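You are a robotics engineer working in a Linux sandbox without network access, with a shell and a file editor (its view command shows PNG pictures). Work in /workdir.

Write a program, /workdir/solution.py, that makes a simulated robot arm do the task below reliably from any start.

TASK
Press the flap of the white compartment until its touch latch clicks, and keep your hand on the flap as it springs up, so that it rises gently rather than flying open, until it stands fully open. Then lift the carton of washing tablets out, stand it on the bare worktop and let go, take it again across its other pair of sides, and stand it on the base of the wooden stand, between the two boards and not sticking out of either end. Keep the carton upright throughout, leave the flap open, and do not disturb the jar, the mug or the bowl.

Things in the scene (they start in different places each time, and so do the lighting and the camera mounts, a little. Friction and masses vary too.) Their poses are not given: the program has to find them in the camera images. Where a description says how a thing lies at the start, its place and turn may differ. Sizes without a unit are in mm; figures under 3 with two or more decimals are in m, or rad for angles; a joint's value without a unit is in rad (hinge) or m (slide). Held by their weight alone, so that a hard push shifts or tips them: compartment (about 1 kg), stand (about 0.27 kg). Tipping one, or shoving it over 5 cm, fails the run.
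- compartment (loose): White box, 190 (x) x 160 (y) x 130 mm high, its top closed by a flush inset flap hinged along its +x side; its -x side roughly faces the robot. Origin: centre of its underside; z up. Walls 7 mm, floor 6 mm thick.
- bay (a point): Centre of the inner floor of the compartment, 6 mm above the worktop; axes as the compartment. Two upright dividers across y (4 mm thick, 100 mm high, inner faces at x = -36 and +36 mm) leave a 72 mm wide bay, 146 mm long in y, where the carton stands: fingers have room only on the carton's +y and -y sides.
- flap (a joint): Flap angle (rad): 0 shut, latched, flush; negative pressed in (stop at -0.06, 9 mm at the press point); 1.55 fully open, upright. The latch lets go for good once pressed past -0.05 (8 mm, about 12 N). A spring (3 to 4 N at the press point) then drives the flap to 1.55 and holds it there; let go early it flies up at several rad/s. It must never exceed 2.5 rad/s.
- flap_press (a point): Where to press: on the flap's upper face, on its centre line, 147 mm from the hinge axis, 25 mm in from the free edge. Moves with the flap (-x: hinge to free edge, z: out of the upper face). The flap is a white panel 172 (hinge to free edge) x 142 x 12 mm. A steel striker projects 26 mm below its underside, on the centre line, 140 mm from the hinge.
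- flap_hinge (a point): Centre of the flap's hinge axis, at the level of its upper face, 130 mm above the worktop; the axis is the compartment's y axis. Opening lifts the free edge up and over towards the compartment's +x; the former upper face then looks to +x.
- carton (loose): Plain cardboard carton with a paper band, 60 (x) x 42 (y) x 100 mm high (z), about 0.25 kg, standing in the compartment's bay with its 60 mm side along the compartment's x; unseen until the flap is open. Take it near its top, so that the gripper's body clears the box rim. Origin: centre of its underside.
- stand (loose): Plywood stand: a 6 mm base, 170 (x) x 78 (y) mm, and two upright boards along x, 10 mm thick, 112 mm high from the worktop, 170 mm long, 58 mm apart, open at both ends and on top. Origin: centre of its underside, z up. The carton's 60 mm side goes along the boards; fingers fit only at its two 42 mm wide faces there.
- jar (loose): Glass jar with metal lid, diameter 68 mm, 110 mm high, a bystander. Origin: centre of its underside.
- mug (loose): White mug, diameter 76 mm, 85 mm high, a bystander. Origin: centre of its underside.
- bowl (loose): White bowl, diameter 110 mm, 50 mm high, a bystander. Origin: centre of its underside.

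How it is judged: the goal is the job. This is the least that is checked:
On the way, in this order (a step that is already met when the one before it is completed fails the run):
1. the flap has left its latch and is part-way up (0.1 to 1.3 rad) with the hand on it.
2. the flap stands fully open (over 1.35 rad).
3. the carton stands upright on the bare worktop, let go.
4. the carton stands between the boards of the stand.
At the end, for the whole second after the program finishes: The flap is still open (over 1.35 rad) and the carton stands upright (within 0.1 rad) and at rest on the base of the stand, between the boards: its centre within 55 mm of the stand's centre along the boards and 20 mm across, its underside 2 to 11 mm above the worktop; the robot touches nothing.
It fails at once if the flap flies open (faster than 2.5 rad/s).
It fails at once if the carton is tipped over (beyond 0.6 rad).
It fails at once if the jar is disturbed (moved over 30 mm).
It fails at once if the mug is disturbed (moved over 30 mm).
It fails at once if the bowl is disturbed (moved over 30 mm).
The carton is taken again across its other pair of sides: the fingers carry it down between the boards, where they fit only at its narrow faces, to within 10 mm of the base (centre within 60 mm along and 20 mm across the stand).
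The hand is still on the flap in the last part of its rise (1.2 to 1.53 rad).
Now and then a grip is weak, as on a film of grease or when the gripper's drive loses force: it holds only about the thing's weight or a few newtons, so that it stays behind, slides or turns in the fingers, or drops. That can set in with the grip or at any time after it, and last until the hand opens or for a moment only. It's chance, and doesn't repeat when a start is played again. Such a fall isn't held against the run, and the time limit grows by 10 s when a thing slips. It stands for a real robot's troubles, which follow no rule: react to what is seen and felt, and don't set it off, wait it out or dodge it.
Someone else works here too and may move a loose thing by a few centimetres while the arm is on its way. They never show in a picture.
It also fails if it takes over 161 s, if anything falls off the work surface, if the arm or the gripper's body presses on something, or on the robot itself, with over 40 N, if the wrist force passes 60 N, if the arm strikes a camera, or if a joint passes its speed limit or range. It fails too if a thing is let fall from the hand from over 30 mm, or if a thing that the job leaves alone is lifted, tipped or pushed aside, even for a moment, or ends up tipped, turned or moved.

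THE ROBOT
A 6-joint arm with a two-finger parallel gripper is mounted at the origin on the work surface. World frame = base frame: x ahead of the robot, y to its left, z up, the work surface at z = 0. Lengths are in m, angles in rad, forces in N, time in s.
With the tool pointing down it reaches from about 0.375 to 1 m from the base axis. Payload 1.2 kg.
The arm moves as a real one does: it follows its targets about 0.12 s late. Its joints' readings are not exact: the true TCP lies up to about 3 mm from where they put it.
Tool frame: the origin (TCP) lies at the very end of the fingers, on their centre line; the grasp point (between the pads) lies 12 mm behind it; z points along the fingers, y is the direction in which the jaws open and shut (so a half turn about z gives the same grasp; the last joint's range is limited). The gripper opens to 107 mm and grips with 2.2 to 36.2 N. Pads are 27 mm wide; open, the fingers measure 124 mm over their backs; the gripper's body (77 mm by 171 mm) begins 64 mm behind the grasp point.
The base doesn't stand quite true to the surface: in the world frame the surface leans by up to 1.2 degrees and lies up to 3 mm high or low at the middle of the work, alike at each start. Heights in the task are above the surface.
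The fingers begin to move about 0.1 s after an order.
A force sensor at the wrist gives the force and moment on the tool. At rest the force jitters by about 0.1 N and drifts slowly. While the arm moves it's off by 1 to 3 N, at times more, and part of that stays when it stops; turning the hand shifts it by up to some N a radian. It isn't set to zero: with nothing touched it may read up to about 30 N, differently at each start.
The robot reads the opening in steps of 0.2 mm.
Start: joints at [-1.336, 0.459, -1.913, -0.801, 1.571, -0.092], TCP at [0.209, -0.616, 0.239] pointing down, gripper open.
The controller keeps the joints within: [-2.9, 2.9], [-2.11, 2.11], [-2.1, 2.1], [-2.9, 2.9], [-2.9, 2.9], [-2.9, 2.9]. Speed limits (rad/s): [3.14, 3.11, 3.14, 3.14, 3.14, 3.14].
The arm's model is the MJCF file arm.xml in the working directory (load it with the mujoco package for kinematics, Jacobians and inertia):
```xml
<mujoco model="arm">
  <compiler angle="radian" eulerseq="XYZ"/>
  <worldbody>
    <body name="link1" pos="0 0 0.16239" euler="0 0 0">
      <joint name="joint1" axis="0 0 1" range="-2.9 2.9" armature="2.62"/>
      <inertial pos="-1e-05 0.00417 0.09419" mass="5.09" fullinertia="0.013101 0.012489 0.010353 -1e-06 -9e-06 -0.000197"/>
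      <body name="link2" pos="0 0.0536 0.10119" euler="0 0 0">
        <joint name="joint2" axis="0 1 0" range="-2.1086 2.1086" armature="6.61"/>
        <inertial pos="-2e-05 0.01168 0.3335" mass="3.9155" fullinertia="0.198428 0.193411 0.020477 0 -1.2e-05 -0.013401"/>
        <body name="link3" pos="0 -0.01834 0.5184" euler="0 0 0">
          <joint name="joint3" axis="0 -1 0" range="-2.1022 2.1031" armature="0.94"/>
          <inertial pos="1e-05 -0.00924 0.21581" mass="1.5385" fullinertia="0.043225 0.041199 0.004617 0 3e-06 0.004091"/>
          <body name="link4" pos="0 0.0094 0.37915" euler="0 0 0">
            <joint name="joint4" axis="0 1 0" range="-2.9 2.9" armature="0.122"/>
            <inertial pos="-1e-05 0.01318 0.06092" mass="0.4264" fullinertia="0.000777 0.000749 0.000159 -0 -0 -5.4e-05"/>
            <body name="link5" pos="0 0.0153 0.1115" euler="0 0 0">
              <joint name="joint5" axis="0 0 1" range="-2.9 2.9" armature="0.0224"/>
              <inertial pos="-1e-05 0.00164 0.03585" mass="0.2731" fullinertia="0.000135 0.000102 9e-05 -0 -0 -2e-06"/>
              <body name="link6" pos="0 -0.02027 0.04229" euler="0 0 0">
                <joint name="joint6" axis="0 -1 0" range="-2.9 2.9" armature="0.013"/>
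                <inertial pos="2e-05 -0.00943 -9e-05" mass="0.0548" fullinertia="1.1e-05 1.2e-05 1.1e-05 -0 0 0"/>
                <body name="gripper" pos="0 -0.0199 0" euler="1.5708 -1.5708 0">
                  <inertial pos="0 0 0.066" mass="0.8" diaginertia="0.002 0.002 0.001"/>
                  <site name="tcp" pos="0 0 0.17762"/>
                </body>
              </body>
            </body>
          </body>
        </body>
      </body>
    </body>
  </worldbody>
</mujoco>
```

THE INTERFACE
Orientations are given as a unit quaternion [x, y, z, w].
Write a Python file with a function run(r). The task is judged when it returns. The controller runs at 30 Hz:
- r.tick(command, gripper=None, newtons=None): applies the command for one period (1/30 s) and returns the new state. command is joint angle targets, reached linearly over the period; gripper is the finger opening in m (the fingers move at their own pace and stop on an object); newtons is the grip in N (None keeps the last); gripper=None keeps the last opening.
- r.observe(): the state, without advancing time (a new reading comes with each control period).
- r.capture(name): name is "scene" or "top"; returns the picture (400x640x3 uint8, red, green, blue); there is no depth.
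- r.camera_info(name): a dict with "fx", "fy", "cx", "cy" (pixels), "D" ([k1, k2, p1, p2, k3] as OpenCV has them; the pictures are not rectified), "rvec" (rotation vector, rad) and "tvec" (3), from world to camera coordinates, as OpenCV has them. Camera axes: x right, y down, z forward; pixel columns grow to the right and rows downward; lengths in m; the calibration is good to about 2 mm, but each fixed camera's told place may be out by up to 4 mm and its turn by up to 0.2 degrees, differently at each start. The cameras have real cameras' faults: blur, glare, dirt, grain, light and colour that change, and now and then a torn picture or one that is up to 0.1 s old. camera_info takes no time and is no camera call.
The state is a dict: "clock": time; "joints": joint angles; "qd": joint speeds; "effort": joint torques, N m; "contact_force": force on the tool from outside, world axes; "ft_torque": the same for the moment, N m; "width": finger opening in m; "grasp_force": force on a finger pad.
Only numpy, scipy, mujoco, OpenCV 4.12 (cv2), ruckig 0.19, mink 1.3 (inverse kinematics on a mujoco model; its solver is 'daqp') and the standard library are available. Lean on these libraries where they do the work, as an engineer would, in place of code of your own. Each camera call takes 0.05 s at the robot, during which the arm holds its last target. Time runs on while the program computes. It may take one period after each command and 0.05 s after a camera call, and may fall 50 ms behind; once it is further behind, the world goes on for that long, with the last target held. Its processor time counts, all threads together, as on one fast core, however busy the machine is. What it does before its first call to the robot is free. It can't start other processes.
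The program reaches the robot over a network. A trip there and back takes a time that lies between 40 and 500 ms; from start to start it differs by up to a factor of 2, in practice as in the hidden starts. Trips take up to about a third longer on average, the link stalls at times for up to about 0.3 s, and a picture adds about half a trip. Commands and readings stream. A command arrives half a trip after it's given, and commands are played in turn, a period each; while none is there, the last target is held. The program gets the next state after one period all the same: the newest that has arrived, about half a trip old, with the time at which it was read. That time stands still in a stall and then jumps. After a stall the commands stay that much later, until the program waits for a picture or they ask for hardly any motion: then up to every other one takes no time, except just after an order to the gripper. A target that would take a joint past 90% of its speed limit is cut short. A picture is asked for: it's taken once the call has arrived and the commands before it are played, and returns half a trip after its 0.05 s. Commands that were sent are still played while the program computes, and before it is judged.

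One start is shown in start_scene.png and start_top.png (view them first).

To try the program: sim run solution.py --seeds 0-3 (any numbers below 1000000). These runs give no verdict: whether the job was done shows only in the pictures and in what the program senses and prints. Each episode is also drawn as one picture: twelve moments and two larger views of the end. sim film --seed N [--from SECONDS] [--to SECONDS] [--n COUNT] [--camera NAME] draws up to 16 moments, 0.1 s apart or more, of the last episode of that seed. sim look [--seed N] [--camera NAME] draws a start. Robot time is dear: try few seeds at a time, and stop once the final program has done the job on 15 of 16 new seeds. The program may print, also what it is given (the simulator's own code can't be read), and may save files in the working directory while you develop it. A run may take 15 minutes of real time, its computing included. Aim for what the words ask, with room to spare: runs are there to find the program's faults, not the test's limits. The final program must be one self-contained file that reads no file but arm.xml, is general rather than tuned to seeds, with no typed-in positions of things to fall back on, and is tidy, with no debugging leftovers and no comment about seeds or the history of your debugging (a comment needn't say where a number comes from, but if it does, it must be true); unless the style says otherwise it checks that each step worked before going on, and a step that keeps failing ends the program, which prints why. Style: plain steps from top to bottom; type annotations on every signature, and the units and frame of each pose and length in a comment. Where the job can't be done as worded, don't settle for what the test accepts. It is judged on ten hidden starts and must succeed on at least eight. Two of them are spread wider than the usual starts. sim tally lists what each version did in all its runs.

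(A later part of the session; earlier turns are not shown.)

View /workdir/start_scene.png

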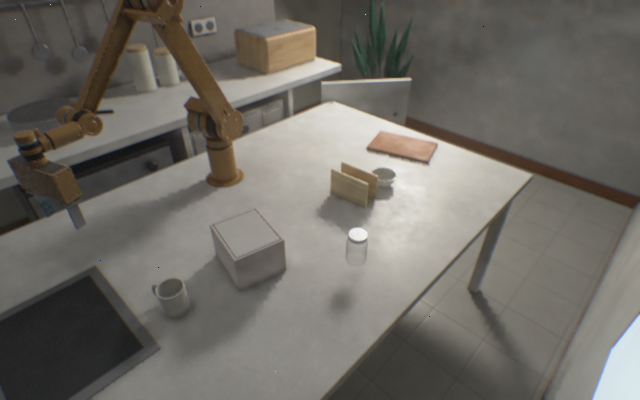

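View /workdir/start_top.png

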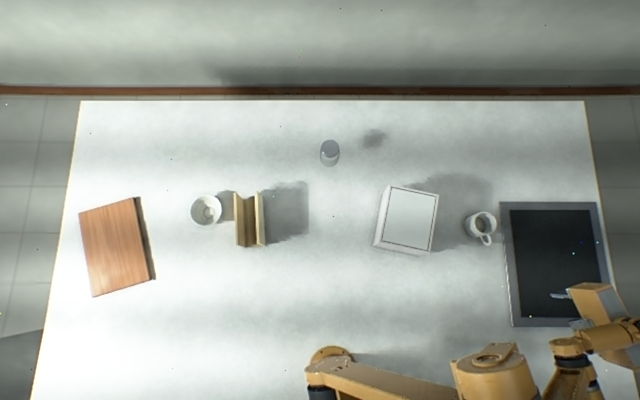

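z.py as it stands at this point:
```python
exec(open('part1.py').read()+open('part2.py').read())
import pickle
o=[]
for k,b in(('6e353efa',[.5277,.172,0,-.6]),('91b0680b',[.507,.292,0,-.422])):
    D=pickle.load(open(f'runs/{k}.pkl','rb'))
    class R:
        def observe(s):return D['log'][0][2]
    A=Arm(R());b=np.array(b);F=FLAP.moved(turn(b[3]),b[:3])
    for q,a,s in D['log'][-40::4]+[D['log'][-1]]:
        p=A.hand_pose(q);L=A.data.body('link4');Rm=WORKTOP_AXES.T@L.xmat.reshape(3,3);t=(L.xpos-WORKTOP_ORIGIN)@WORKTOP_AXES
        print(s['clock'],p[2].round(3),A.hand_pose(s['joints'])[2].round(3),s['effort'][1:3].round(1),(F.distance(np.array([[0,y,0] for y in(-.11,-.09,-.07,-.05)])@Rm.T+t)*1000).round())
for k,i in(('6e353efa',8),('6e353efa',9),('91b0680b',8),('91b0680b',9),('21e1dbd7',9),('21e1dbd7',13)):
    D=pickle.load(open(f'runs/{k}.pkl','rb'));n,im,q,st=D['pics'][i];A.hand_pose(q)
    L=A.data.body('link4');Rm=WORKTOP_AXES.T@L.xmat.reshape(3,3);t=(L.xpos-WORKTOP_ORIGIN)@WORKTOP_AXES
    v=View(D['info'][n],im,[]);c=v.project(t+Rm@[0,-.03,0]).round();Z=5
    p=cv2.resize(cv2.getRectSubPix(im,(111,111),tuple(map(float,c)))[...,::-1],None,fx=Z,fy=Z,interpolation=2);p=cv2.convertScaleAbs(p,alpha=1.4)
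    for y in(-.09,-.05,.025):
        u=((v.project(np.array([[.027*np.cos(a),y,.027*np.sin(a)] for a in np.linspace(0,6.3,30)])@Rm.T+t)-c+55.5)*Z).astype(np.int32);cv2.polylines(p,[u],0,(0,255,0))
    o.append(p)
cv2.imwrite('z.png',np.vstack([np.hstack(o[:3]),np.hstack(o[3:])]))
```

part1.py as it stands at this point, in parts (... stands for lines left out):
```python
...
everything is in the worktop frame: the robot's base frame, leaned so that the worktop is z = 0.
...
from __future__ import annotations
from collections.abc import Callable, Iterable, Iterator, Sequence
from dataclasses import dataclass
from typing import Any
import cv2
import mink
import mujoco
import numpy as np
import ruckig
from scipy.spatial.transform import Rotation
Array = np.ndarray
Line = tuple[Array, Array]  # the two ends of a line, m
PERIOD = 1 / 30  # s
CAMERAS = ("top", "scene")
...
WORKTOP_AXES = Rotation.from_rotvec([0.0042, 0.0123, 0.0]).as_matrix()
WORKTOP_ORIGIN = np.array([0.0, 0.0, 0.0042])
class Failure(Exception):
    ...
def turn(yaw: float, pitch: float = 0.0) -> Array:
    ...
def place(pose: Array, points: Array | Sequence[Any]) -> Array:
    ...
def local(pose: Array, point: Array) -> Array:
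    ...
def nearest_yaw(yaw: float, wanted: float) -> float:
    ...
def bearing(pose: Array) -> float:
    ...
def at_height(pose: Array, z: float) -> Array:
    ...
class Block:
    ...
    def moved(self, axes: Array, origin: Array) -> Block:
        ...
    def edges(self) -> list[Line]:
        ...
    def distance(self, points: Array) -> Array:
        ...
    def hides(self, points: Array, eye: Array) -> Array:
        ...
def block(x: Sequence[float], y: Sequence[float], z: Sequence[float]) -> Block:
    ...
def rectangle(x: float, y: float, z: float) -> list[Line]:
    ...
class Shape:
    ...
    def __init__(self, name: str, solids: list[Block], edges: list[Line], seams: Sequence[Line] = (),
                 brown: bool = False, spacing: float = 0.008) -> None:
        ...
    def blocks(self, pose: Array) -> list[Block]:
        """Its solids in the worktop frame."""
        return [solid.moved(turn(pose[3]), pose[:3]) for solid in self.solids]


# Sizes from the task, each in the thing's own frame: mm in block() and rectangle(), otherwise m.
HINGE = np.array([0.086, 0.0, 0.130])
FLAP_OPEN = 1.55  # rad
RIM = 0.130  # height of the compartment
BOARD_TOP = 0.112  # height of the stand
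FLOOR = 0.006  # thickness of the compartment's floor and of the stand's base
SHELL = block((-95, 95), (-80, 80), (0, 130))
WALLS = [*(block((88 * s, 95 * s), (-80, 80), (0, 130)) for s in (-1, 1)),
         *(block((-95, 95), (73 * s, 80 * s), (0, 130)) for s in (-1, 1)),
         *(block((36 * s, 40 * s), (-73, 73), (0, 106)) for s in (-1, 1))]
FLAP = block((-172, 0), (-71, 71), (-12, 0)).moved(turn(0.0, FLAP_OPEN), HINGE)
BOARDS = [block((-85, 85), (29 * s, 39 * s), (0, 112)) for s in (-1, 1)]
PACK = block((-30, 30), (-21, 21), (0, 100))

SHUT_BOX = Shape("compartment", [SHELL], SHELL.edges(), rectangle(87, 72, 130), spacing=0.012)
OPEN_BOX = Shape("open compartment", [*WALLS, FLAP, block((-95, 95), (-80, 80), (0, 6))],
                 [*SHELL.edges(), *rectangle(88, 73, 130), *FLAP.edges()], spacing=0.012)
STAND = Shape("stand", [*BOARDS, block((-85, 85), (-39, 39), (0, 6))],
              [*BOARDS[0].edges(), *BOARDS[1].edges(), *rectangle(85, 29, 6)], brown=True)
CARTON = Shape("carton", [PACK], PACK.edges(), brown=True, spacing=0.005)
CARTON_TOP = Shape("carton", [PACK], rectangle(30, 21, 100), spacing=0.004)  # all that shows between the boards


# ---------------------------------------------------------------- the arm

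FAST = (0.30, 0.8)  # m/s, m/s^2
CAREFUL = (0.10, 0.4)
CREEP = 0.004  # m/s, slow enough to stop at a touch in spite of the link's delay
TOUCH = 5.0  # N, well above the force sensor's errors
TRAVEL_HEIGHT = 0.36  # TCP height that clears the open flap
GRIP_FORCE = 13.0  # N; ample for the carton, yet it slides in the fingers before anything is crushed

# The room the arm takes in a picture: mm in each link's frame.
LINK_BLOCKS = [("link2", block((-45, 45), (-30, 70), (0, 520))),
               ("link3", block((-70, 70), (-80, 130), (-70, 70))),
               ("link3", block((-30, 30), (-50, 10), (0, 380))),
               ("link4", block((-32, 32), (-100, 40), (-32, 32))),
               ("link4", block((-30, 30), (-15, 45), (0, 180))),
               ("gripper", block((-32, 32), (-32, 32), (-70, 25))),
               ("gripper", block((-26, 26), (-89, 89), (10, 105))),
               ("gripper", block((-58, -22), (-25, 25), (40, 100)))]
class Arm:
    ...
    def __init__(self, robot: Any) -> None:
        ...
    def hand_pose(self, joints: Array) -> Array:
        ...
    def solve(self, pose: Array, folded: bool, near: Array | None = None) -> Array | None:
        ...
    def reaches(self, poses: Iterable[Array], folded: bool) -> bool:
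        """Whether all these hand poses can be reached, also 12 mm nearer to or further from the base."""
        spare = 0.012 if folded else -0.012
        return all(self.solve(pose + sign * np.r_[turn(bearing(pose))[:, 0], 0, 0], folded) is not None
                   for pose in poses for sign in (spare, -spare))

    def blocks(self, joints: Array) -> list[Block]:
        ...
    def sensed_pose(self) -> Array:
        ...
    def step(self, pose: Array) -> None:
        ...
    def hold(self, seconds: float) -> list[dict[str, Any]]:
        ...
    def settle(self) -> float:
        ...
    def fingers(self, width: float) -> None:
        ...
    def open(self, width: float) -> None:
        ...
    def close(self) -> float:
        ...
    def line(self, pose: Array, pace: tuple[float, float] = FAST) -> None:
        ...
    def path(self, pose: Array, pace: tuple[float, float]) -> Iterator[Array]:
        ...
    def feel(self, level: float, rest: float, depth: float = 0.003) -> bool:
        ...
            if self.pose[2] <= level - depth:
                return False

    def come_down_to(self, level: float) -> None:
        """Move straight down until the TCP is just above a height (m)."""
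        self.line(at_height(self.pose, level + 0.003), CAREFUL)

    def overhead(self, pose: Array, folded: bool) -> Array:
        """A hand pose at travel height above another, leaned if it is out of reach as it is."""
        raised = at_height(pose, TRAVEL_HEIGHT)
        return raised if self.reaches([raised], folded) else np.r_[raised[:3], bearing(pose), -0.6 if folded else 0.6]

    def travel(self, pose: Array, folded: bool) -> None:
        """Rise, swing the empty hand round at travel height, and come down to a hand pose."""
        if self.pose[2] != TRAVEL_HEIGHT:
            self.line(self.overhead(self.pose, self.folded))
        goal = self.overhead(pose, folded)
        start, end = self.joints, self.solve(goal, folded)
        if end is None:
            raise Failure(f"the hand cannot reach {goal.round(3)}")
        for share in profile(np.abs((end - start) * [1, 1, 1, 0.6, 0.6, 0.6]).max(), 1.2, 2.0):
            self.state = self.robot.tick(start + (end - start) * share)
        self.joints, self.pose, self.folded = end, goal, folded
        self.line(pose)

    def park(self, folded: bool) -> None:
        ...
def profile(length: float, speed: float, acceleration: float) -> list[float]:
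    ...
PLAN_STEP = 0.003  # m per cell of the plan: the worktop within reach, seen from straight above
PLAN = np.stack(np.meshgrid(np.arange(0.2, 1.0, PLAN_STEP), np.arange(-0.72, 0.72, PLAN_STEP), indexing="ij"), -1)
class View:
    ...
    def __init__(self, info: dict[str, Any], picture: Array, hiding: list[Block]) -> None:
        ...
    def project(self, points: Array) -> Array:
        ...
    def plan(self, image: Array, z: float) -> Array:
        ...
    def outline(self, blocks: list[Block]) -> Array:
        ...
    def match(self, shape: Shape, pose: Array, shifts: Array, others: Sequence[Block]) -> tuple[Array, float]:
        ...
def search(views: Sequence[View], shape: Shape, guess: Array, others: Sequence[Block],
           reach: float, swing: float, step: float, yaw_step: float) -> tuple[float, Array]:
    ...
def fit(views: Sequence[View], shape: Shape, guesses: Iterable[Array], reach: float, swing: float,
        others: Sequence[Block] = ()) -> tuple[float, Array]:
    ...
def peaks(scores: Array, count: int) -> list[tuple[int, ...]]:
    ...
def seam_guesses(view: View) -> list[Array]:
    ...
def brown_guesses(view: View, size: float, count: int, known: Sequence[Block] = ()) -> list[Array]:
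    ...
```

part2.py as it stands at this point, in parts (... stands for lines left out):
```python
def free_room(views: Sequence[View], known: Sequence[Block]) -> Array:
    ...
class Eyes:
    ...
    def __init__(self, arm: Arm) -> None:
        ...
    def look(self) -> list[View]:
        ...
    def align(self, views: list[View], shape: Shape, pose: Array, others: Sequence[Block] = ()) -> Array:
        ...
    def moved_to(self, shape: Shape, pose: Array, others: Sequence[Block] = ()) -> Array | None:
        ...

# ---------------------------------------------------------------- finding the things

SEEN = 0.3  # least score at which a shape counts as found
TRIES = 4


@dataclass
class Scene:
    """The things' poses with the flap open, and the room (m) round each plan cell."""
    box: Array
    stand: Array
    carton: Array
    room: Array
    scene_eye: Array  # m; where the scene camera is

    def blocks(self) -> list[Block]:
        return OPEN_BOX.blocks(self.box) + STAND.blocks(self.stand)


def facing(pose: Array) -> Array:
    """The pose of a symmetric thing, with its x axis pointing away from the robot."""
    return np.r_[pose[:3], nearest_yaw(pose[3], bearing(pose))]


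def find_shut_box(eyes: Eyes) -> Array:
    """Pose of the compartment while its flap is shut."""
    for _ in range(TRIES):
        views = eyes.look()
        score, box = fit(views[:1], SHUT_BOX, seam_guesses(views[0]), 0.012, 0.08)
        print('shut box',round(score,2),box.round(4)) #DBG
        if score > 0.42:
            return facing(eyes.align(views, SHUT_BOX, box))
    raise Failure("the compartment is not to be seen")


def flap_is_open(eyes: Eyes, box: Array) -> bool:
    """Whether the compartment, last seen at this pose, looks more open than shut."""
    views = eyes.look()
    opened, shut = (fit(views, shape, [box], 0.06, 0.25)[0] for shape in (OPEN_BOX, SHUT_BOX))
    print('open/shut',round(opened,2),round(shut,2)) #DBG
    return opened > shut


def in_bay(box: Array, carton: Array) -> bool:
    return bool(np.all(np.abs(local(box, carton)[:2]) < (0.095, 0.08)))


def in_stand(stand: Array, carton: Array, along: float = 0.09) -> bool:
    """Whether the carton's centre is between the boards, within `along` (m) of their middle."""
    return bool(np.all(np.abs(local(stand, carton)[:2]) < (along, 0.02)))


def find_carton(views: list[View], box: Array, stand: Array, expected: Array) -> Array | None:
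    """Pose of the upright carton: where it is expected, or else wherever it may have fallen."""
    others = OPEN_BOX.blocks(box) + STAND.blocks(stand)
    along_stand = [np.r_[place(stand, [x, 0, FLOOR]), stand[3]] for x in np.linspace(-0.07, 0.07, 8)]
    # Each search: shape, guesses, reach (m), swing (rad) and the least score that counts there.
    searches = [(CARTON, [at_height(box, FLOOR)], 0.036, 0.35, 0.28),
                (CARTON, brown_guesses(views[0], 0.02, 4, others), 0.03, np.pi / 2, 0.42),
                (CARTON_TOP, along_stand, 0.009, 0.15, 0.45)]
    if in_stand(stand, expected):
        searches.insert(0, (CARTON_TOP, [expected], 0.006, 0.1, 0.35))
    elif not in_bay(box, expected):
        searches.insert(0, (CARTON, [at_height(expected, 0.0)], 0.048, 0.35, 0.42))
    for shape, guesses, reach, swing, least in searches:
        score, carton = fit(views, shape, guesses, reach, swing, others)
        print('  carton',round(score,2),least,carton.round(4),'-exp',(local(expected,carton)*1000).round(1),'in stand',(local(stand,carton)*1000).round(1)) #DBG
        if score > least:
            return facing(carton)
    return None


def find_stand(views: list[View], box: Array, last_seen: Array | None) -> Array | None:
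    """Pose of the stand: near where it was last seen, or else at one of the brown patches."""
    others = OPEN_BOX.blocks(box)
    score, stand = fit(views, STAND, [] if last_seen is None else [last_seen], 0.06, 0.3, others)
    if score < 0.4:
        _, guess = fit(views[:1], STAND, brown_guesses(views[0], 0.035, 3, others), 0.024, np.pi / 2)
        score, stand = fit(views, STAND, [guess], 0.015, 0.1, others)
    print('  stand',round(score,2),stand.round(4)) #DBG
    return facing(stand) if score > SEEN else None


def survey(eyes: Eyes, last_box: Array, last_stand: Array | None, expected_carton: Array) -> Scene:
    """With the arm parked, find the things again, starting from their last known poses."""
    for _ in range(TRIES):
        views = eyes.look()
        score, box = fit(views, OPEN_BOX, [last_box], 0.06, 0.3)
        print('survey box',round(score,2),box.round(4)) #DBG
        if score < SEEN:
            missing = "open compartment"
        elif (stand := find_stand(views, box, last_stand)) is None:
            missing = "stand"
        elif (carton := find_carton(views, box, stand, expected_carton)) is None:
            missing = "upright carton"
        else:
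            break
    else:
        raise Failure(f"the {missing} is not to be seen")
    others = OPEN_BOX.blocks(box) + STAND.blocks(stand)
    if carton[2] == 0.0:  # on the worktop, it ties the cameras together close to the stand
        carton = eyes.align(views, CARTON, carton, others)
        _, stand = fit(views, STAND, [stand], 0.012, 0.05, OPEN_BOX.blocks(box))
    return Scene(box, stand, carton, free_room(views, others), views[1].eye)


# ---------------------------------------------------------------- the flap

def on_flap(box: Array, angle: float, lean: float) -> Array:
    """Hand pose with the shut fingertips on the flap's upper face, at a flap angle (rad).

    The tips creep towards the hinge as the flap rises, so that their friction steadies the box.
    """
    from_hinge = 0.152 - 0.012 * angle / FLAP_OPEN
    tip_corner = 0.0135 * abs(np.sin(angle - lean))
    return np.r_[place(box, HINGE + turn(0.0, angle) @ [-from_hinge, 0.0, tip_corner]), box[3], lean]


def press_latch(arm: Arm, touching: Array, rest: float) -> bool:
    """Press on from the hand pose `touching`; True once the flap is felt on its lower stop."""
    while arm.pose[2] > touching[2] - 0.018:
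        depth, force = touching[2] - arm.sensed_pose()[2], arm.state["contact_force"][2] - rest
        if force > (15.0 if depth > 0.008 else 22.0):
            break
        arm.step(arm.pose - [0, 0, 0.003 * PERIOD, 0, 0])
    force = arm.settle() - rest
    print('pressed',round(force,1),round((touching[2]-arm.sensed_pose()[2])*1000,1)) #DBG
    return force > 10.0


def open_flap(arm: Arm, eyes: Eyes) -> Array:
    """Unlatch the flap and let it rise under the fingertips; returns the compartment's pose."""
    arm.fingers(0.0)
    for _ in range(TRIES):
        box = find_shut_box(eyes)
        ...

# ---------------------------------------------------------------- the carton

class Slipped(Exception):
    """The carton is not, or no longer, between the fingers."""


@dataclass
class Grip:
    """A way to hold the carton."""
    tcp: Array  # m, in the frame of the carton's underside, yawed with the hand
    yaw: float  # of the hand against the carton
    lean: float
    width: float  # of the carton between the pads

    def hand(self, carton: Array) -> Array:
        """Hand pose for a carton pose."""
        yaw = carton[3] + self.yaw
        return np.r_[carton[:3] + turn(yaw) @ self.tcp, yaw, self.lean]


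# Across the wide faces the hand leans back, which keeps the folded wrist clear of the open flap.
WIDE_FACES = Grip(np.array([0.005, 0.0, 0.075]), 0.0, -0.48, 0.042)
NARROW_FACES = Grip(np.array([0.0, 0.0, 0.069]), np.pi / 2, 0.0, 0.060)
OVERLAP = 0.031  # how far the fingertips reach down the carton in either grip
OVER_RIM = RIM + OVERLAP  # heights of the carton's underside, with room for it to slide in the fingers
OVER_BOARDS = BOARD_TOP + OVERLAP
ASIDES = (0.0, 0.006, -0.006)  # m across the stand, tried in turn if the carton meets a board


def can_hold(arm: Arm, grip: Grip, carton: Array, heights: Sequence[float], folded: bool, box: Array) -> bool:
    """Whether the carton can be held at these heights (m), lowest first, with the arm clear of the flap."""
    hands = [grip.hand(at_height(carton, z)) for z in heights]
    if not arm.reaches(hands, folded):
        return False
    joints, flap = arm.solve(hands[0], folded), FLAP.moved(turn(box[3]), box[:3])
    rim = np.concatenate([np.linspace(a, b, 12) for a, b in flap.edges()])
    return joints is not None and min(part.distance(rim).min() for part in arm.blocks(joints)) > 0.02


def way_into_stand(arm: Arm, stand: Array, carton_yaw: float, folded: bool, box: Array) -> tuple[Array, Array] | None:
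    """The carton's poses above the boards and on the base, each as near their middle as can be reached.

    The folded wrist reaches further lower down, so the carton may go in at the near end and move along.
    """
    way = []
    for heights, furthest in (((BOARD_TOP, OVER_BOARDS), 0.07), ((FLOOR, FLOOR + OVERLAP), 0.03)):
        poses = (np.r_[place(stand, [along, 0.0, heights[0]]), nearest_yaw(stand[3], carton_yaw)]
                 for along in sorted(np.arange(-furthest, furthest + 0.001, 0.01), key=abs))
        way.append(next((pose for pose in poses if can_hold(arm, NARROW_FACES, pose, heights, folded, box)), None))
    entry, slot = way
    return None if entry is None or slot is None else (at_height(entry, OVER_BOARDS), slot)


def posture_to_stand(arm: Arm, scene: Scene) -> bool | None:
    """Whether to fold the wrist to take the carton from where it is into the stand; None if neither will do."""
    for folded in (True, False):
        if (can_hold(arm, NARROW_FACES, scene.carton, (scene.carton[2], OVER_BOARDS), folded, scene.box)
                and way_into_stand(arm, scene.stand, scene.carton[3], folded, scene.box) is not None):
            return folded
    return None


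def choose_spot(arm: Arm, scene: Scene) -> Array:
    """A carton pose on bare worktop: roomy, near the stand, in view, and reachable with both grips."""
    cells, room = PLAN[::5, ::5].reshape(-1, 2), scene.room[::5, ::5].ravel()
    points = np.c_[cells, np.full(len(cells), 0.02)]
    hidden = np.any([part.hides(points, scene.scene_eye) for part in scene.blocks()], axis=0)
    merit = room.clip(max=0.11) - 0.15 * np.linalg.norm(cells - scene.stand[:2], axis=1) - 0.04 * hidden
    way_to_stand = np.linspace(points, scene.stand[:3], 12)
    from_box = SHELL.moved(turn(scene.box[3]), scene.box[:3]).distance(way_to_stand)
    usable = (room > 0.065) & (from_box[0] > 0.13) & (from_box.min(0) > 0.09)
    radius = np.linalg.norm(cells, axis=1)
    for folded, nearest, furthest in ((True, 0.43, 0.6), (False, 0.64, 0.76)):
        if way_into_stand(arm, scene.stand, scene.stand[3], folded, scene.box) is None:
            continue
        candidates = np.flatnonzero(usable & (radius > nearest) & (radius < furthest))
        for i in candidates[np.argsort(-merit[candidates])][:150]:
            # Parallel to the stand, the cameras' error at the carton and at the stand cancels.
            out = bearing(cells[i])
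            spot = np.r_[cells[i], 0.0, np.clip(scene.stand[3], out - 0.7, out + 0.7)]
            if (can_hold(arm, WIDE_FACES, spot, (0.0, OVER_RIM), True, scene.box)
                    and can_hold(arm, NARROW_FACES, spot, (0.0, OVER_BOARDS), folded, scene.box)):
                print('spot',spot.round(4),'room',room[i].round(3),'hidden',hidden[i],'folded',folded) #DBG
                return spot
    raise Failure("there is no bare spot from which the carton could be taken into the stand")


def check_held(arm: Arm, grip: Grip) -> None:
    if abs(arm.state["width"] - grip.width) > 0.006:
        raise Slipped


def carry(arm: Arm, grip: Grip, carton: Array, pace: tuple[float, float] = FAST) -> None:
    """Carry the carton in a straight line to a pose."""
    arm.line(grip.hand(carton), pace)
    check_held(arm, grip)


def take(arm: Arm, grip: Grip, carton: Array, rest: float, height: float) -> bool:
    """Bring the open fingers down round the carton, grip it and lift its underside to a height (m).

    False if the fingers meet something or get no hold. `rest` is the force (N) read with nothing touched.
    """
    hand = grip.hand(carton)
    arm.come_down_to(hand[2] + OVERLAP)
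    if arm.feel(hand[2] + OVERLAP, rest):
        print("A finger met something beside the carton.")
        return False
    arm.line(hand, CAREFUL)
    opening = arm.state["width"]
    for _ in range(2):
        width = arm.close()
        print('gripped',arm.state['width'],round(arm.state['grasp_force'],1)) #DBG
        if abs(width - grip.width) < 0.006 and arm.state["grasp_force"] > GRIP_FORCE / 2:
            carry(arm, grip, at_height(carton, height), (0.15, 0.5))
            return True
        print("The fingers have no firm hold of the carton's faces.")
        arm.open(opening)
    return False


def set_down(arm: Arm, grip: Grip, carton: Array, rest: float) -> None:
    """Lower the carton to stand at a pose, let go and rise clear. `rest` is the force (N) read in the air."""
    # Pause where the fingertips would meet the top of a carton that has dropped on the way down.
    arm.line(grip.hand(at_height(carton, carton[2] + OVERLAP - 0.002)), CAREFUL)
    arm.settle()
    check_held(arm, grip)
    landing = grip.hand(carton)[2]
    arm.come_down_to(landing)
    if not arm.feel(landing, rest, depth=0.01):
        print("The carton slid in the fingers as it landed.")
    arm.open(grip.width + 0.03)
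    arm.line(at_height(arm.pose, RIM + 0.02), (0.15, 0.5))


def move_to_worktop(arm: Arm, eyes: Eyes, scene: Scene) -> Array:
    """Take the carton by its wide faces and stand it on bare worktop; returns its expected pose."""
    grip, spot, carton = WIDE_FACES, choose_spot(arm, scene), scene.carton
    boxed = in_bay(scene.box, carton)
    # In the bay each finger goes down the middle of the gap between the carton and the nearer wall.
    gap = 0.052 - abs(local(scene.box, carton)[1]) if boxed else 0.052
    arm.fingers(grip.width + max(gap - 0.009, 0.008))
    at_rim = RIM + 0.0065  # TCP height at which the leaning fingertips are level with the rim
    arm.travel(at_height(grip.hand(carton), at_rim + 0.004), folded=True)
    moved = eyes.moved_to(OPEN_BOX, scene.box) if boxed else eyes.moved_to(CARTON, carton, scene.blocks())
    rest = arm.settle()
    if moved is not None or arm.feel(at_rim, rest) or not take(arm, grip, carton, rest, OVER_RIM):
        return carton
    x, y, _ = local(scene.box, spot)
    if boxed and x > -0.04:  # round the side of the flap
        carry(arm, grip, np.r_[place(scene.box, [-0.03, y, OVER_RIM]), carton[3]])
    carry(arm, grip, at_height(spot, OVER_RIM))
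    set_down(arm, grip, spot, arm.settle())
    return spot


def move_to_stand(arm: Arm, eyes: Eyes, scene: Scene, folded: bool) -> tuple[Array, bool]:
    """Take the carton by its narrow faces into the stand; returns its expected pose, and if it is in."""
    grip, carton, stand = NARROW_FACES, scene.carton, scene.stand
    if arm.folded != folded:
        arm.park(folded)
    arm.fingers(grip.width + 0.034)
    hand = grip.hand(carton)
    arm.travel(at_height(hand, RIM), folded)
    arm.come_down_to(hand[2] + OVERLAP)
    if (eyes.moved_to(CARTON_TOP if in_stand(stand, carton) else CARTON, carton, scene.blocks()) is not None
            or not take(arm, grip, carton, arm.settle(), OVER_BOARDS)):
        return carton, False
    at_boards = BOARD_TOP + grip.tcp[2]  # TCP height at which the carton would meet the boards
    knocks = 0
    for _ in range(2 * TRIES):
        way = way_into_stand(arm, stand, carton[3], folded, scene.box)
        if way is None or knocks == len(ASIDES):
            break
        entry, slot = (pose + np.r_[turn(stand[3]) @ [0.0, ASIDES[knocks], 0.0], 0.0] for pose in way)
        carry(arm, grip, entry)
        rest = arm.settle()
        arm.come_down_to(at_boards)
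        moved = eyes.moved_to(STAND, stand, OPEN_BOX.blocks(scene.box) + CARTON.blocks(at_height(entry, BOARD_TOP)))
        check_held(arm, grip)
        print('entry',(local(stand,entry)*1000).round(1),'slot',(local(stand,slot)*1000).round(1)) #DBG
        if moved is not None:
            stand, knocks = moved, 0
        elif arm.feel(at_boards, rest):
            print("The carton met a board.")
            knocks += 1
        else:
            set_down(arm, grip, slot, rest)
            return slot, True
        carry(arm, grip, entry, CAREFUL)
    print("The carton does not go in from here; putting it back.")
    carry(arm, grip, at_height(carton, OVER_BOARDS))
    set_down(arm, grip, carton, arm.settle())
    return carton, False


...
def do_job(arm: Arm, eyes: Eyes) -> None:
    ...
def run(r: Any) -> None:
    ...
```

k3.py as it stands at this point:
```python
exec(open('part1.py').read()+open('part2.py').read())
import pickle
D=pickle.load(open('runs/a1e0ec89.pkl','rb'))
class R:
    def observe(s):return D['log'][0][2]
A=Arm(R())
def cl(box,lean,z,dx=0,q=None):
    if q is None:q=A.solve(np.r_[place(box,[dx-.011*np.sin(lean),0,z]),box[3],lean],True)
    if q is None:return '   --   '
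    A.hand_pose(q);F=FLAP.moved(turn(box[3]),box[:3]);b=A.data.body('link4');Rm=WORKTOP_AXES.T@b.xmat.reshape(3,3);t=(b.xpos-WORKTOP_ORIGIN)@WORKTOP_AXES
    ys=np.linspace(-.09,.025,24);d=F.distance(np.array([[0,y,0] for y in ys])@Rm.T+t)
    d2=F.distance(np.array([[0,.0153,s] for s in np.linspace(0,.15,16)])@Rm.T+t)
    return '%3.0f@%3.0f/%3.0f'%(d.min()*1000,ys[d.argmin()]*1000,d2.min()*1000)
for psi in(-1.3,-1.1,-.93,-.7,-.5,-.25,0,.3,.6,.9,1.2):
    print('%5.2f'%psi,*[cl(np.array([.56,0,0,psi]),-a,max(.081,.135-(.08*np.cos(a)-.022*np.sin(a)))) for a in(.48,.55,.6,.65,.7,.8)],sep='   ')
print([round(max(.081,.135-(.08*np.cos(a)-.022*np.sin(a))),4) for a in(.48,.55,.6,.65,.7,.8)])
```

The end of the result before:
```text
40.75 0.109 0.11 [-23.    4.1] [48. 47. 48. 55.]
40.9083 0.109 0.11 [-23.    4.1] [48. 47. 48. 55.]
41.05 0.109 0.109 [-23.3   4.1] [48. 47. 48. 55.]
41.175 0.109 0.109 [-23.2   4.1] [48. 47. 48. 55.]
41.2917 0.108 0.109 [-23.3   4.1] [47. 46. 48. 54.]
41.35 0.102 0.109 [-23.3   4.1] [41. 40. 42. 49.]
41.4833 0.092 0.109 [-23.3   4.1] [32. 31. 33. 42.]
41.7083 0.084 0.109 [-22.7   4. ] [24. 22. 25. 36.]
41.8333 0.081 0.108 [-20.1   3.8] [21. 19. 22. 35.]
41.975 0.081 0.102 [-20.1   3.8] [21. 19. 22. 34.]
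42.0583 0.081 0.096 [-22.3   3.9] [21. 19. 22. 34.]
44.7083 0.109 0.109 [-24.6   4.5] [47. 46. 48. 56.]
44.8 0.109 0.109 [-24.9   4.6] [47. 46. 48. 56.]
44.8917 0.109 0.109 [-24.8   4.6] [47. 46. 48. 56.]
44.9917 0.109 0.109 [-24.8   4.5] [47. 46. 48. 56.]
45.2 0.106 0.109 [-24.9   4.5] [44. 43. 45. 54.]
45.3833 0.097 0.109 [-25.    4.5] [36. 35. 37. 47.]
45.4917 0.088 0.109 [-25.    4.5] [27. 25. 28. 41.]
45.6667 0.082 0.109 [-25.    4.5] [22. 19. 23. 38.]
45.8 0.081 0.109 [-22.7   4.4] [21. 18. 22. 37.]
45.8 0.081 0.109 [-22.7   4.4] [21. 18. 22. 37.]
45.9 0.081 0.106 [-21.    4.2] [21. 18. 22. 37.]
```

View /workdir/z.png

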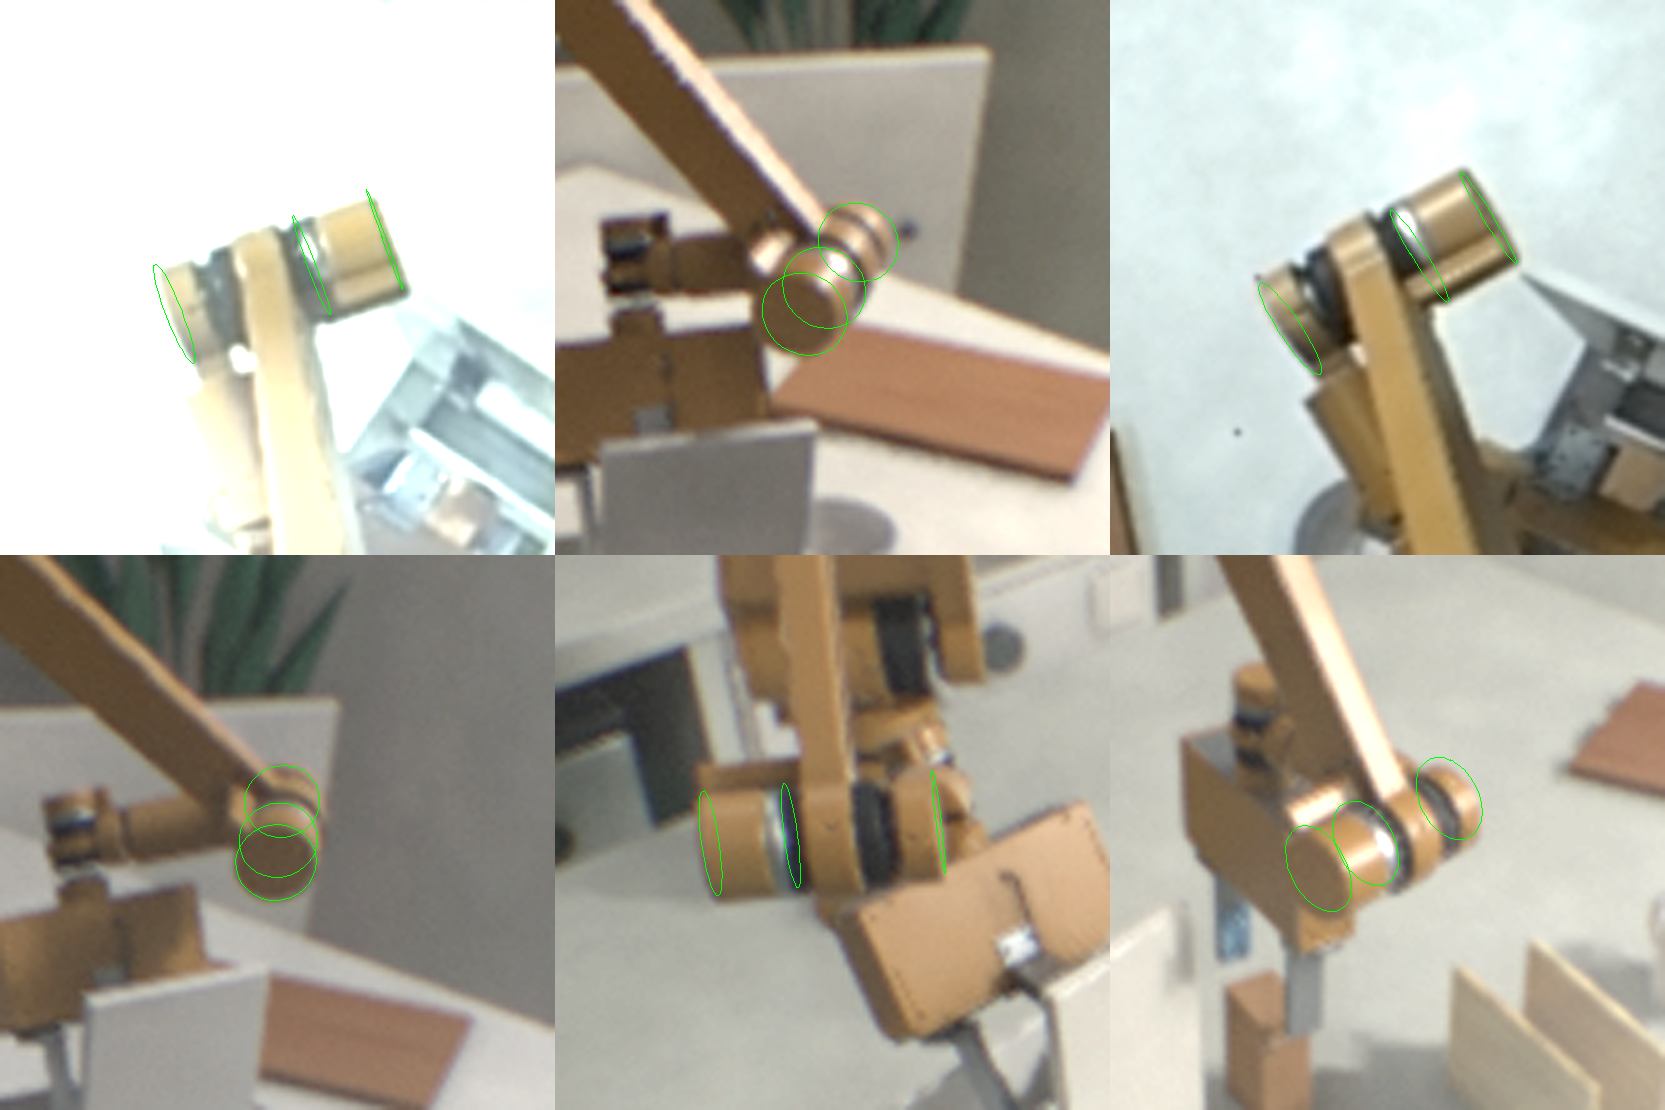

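```bash
cd /workdir; python z.py >/dev/null; python - <<'E'
s=open('part1.py').read()
s=s.replace('''("link4", block((-32, 32), (-100, 40), (-32, 32))),
               ("link4", block((-30, 30), (-15, 45), (0, 180))),''','''("link4", block((-28, 28), (-96, 30), (-28, 28))),
               ("link4", block((-26, 26), (-11, 42), (0, 180))),''')
s=s.replace("# The room the arm takes in a picture: mm in each link's frame.","# The room the arm takes, estimated from pictures: mm in each link's frame.")
a=s.index("    def overhead");b=s.index("    def travel")
s=s[:a]+'''    def overhead(self, pose: Array, folded: bool) -> Array:
        """The hand pose raised to travel height, and drawn in or out as far as the arm's reach demands."""
        for out in sorted(np.arange(-0.3, 0.2, 0.02), key=abs):
            raised = further_out(at_height(pose, TRAVEL_HEIGHT), out)
            if self.reaches([raised], folded):
                return raised
        raise Failure(f"the hand cannot reach a place above {pose.round(3)}")

'''+s[b:]
s=s.replace('''        spare = 0.012 if folded else -0.012
        return all(self.solve(pose + sign * np.r_[turn(bearing(pose))[:, 0], 0, 0], folded) is not None
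                   for pose in poses for sign in (spare, -spare))''','''        return all(self.solve(further_out(pose, spare), folded) is not None
                   for pose in poses for spare in (0.012, -0.012))''')
s=s.replace('''@dataclass
class Block''','''def further_out(pose: Array, distance: float) -> Array:
    """The same pose a distance (m) further from the robot's base."""
    return np.r_[pose[:2] * (1 + distance / np.linalg.norm(pose[:2])), pose[2:]]


@dataclass
class Block''')
s=s.replace('''        if end is None:
            raise Failure(f"the hand cannot reach {goal.round(3)}")
''','').replace("if self.pose[2] != TRAVEL_HEIGHT:","if self.pose[2] < TRAVEL_HEIGHT - 0.001:")
open('part1.py','w').write(s)

s=open('part2.py').read()
a=s.index("@dataclass\nclass Grip");b=s.index("def check_held")
s=s[:a]+'''@dataclass
class Grip:
    """A way to hold the carton."""
    tcp: Array  # m, from the centre of the carton's underside, along axes yawed with the hand
    yaw: float  # of the hand against the carton
    lean: float
    width: float  # of the carton between the pads

    def hand(self, carton: Array) -> Array:
        """Hand pose for a carton pose."""
        yaw = carton[3] + self.yaw
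        return np.r_[carton[:3] + turn(yaw) @ self.tcp, yaw, self.lean]

    @property
    def tips(self) -> float:
        """How far (m) the fingertips' lowest corners lie below the TCP."""
        return HALF_PAD * abs(np.sin(self.lean))

    @property
    def overlap(self) -> float:
        """How far (m) the fingertips reach down the carton."""
        return CARTON_HEIGHT - self.tcp[2] + self.tips


def wide_faces(lean_back: float) -> Grip:
    """The grip across the wide faces, leaning back (rad) and high enough for the body to clear the rim."""
    body = 0.076 * np.cos(lean_back) - 0.023 * np.sin(lean_back)  # its lowest edge above the TCP
    height = max(0.075, RIM + 0.005 - body - FLOOR)
    return Grip(np.array([0.011 * np.sin(lean_back), 0.0, height]), 0.0, -lean_back, 0.042)


NARROW_FACES = Grip(np.array([0.0, 0.0, 0.069]), np.pi / 2, 0.0, 0.060)
OVER_RIM = RIM + 0.031  # heights of the carton's underside, with room for it to slide in the fingers
OVER_BOARDS = BOARD_TOP + 0.031
LET_GO = BOARD_TOP + 0.018  # TCP height at which the fingers are clear of the carton and the boards
ASIDES = (0.0, 0.006, -0.006)  # m across the stand, tried in turn if the carton meets a board


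def can_carry(arm: Arm, grip: Grip, way: Sequence[Array], folded: bool, box: Array, margin: float = 0.03) -> bool:
    """Whether the carton can go straight from pose to pose, the arm staying a margin (m) from the flap."""
    flap = np.concatenate([np.linspace(a, b, 14) for a, b in FLAP.moved(turn(box[3]), box[:3]).edges()])
    poses = list(way)
    for a, b in zip(way, way[1:]):
        poses += list(np.linspace(a, b, 2 + int(np.linalg.norm(b[:2] - a[:2]) / 0.05))[1:-1])
    for hand in map(grip.hand, poses):
        joints = arm.solve(hand, folded)
        if (joints is None or not arm.reaches([hand], folded)
                or min(part.distance(flap).min() for part in arm.blocks(joints)) < margin):
            return False
    return True


def way_into_stand(arm: Arm, stand: Array, carton_yaw: float, folded: bool, box: Array) -> tuple[Array, Array] | None:
    """The carton's poses above the boards and on the base, each as near their middle as can be reached.

    The folded wrist reaches further lower down, so the carton may go in at the near end and move along.
    """
    def nearest(low: float, high: float, furthest: float) -> Array | None:
        """The pose at height `low` nearest the middle from which the hand can rise to `high` (all m)."""
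        for along in sorted(np.arange(-furthest, furthest + 0.001, 0.01), key=abs):
            pose = np.r_[place(stand, [along, 0.0, low]), nearest_yaw(stand[3], carton_yaw)]
            if can_carry(arm, NARROW_FACES, [at_height(pose, high), pose], folded, box, margin=0.012):
                return pose
        return None

    entry, slot = nearest(BOARD_TOP, OVER_BOARDS, 0.07), nearest(FLOOR, LET_GO - NARROW_FACES.tcp[2], 0.03)
    return None if entry is None or slot is None else (at_height(entry, OVER_BOARDS), slot)


def can_take_to(arm: Arm, carton: Array, entry: Array, folded: bool, box: Array) -> bool:
    """Whether the carton can be lifted by its narrow faces and carried to a pose above the stand."""
    return can_carry(arm, NARROW_FACES, [carton, at_height(carton, OVER_BOARDS), entry], folded, box)


def posture_to_stand(arm: Arm, scene: Scene) -> bool | None:
    """Whether to fold the wrist to take the carton from where it is into the stand; None if neither will do."""
    for folded in (True, False):
        way = way_into_stand(arm, scene.stand, scene.carton[3], folded, scene.box)
        if way is not None and can_take_to(arm, scene.carton, way[0], folded, scene.box):
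            return folded
    return None


def choose_first_grip(arm: Arm, scene: Scene) -> Grip:
    """The grip across the wide faces with the least lean that keeps the folded wrist clear of the flap."""
    for grip in map(wide_faces, np.arange(0.48, 0.81, 0.04)):
        if can_carry(arm, grip, [scene.carton, at_height(scene.carton, OVER_RIM)], True, scene.box, margin=0.014):
            return grip
    raise Failure("the hand cannot get at the carton")


def bare_spots(scene: Scene, nearest: float, furthest: float) -> list[Array]:
    """Carton poses on bare worktop at such distances (m) from the base: roomy, near and in view first."""
    cells, room = PLAN[::6, ::6].reshape(-1, 2), scene.room[::6, ::6].ravel()
    points, radius = np.c_[cells, np.full(len(cells), 0.02)], np.linalg.norm(cells, axis=1)
    from_box = SHELL.moved(turn(scene.box[3]), scene.box[:3]).distance(points)
    usable = np.flatnonzero((room > 0.065) & (from_box > 0.13) & (radius > nearest) & (radius < furthest))
    hidden = np.any([part.hides(points, scene.scene_eye) for part in scene.blocks()], axis=0)
    merit = room.clip(max=0.11) - 0.15 * np.linalg.norm(cells - scene.stand[:2], axis=1) - 0.04 * hidden
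    # With the carton parallel to the stand, the cameras' errors at the one and at the other cancel.
    return [np.r_[cell, 0.0, np.clip(scene.stand[3], bearing(cell) - 0.7, bearing(cell) + 0.7)]
            for cell in cells[usable[np.argsort(-merit[usable])][:120]]]


def way_to_worktop(arm: Arm, scene: Scene, grip: Grip) -> list[Array]:
    """Carton poses from its place, round the flap, to a spot from which it can be taken into the stand."""
    box, lifted = scene.box, at_height(scene.carton, OVER_RIM)
    for folded, nearest, furthest in ((True, 0.43, 0.6), (False, 0.64, 0.76)):
        into_stand = way_into_stand(arm, scene.stand, scene.stand[3], folded, box)
        for spot in bare_spots(scene, nearest, furthest) if into_stand else ():
            if not can_take_to(arm, spot, into_stand[0], folded, box):
                continue
            x, y, _ = local(box, spot)
            detours = [[np.r_[place(box, [-0.02, np.sign(y) * side, OVER_RIM]), lifted[3]]] for side in (0.1, 0.16, 0.22)]
            for detour in detours if in_bay(box, lifted) and x > -0.04 else [[]]:
                way = [*detour, at_height(spot, OVER_RIM), spot]
                if can_carry(arm, grip, [lifted, *way], True, box):
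                    print('way',np.round(way,3).tolist(),'lean',grip.lean,'folded',folded) #DBG
                    return way
    raise Failure("there is no bare spot from which the carton could be taken into the stand")


'''+s[b:]
s=s.replace("hand[2] + OVERLAP","hand[2] + grip.overlap").replace("carton[2] + OVERLAP","carton[2] + grip.overlap")
s=s.replace("GRIP_FORCE / 2","0.8 * GRIP_FORCE").replace("arm.line(at_height(arm.pose, RIM + 0.02), (0.15, 0.5))","arm.line(at_height(arm.pose, LET_GO), (0.15, 0.5))")
s=s.replace("tip_corner = 0.0135 *","tip_corner = HALF_PAD *")
s=s.replace('''    grip, spot, carton = WIDE_FACES, choose_spot(arm, scene), scene.carton
''','''    grip, carton = choose_first_grip(arm, scene), scene.carton
    *way, spot = way_to_worktop(arm, scene, grip)
''').replace("RIM + 0.0065 ","RIM + grip.tips ")
a=s.index("    x, y, _ = local(scene.box, spot)\n    if boxed");b=s.index("    set_down(arm, grip, spot, arm")
s=s[:a]+"    for pose in way:\n        carry(arm, grip, pose)\n"+s[b:]
s=s.replace("arm.travel(at_height(hand, RIM), folded)","arm.travel(at_height(hand, LET_GO), folded)")
open('part2.py','w').write(s)
s=open('part1.py').read()
s=s.replace("FLOOR = 0.006 ","CARTON_HEIGHT = 0.100\nHALF_PAD = 0.0135  # half the width of a finger\nFLOOR = 0.006 ")
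open('part1.py','w').write(s)
E
cat > k4.py <<'E'
exec(open('part1.py').read()+open('part2.py').read())
import pickle,time,builtins
D=pickle.load(open('runs/a1e0ec89.pkl','rb'))
class R:
    def observe(s):return D['log'][0][2]
    def tick(s,q,*a):
        if s.q is not None:s.v=max(s.v,np.abs(q-s.q).max()*30)
        s.q=q.copy();s.n+=1;s.log.append(q.copy());return D['log'][0][2]
print=lambda *a:None
rng=np.random.default_rng(int(__import__('sys').argv[1]))
from collections import Counter
C=Counter()
for it in range(70):
    sg=rng.choice([-1,1]);box=np.array([rng.uniform(.42,.66),sg*rng.uniform(.09,.35),0,rng.uniform(-.7,.7)]);st=np.array([rng.uniform(.42,.7),-sg*rng.uniform(.1,.37),0,rng.uniform(-.5,.5)])
    if np.linalg.norm(box[:2]-st[:2])<.26:continue
    r=R();r.q=None;r.v=0;r.n=0;r.log=[];A=Arm(r);P=np.dstack([PLAN,np.full(PLAN.shape[:2],.004)])
    obs=[SHELL.moved(turn(box[3]),box[:3]),*STAND.blocks(st)]
    room=np.min([b.distance(P) for b in obs]+[np.linalg.norm(PLAN-c,axis=2)-.06 for c in([.7,0],[.53,.5],[.53,-.5])]+[.6-abs(PLAN[...,1])],0)
    carton=np.r_[place(box,[rng.uniform(-.005,.005),rng.uniform(-.012,.012),FLOOR]),box[3]+rng.uniform(-.08,.08)]
    sc=Scene(box,st,carton,room,np.array([1.275,-.75,.9]));t=time.time();stage='flap'
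    try:
        lean=next(l for l in np.arange(.3,1.05,.05) if A.reaches([on_flap(box,a,l) for a in(-.1,FLAP_OPEN+.2)],False))
        A.travel(on_flap(box,0,lean),False)
        for a in np.linspace(0,1.55,100):A.step(on_flap(box,a,lean))
        A.line(A.pose+np.r_[turn(box[3])@[.03,0,0],0,0]);r.log=[];A.park(True)
        stage='grip';t=time.time();g=choose_first_grip(A,sc);stage='way';way=way_to_worktop(A,sc,g);t=time.time()-t;stage='move1'
        A.travel(at_height(g.hand(carton),.14),True);A.line(g.hand(carton));A.line(g.hand(at_height(carton,OVER_RIM)))
        for p in way:A.line(g.hand(p))
        A.line(at_height(A.pose,LET_GO));A.park(True);stage='post';sc.carton=facing(way[-1]+[*rng.normal(0,.003,2),0,rng.normal(0,.05)]);f=posture_to_stand(A,sc)
        if f is None:raise Failure('none')
        stage='move2';G=NARROW_FACES
        if not f:A.park(f)
        A.travel(at_height(G.hand(sc.carton),LET_GO),f);A.line(G.hand(sc.carton));A.line(G.hand(at_height(sc.carton,OVER_BOARDS)))
        e,s=way_into_stand(A,st,sc.carton[3],f,box)
        for p in(e,at_height(e,.109),at_height(s,.035),at_height(s,-.004)):A.line(G.hand(p))
        A.line(at_height(A.pose,LET_GO));A.park(f)
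        fl=np.concatenate([np.linspace(a,b,14) for a,b in FLAP.moved(turn(box[3]),box[:3]).edges()])
        cl=min(min(p.distance(fl).min() for p in A.blocks(q)) for q in r.log[12::4])
        C[f,round(g.lean,2)]+=1
        if cl<.013 or r.v>2.4 or t>1.5:builtins.print('warn',box.round(2),st.round(2),round(cl,3),round(r.v,2),round(t,1))
    except (Failure,StopIteration) as e:builtins.print(stage,e,box.round(2),'r %.2f psi %.2f'%(np.hypot(*box[:2]),box[3]-bearing(box)),st.round(2),'r %.2f psi %.2f'%(np.hypot(*st[:2]),st[3]-bearing(st)),round(time.time()-t,1))
builtins.print(sorted(C.items()))
E
for i in 1 2 3; do OMP_NUM_THREADS=1 python k4.py $i > k$i.txt 2>&1 & done; wait; cat k1.txt k2.txt k3.txt
```

```text
warn [ 0.45  0.14  0.   -0.3 ] [ 0.51 -0.18  0.    0.08] 0.019 1.99 1.8
way there is no bare spot from which the carton could be taken into the stand [ 0.45  0.1   0.   -0.46] r 0.46 psi -0.68 [ 0.47 -0.24  0.   -0.05] r 0.53 psi 0.43 8.9
flap  [ 0.43 -0.29  0.    0.63] r 0.52 psi 1.23 [ 0.48  0.14  0.   -0.15] r 0.50 psi -0.44 0.1
flap  [ 0.45  0.21  0.   -0.55] r 0.49 psi -0.98 [ 0.57 -0.27  0.    0.08] r 0.63 psi 0.52 0.2
[((False, np.float64(-0.56)), 2), ((False, np.float64(-0.48)), 5), ((True, np.float64(-0.68)), 3), ((True, np.float64(-0.64)), 4), ((True, np.float64(-0.6)), 1), ((True, np.float64(-0.56)), 1), ((True, np.float64(-0.52)), 4), ((True, np.float64(-0.48)), 43)]
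flap  [ 0.42  0.31  0.   -0.56] r 0.52 psi -1.19 [ 0.55 -0.23  0.    0.12] r 0.59 psi 0.52 0.1
flap  [ 0.42  0.31  0.   -0.55] r 0.52 psi -1.17 [ 0.44 -0.37  0.   -0.05] r 0.57 psi 0.64 0.1
flap  [ 0.46 -0.3   0.    0.7 ] r 0.55 psi 1.27 [0.43 0.21 0.   0.21] r 0.48 psi -0.25 0.1
flap  [ 0.43 -0.09  0.    0.55] r 0.44 psi 0.76 [0.67 0.15 0.   0.42] r 0.69 psi 0.21 0.1
[((False, np.float64(-0.56)), 1), ((False, np.float64(-0.52)), 1), ((False, np.float64(-0.48)), 5), ((True, np.float64(-0.72)), 1), ((True, np.float64(-0.68)), 4), ((True, np.float64(-0.64)), 3), ((True, np.float64(-0.6)), 4), ((True, np.float64(-0.56)), 1), ((True, np.float64(-0.52)), 1), ((True, np.float64(-0.48)), 45)]
flap  [ 0.44  0.14  0.   -0.4 ] r 0.46 psi -0.71 [ 0.66 -0.13  0.   -0.2 ] r 0.67 psi -0.00 0.1
flap  [0.42 0.1  0.   0.62] r 0.44 psi 0.38 [ 0.64 -0.2   0.   -0.31] r 0.67 psi -0.00 0.1
flap  [ 0.43 -0.16  0.    0.29] r 0.46 psi 0.65 [ 0.52  0.15  0.   -0.5 ] r 0.54 psi -0.78 0.1
flap  [ 0.44 -0.13  0.    0.46] r 0.46 psi 0.74 [0.67 0.15 0.   0.5 ] r 0.69 psi 0.28 0.1
[((False, np.float64(-0.64)), 1), ((False, np.float64(-0.56)), 1), ((False, np.float64(-0.48)), 4), ((True, np.float64(-0.72)), 2), ((True, np.float64(-0.68)), 2), ((True, np.float64(-0.64)), 3), ((True, np.float64(-0.6)), 5), ((True, np.float64(-0.56)), 3), ((True, np.float64(-0.52)), 1), ((True, np.float64(-0.48)), 42)]
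```

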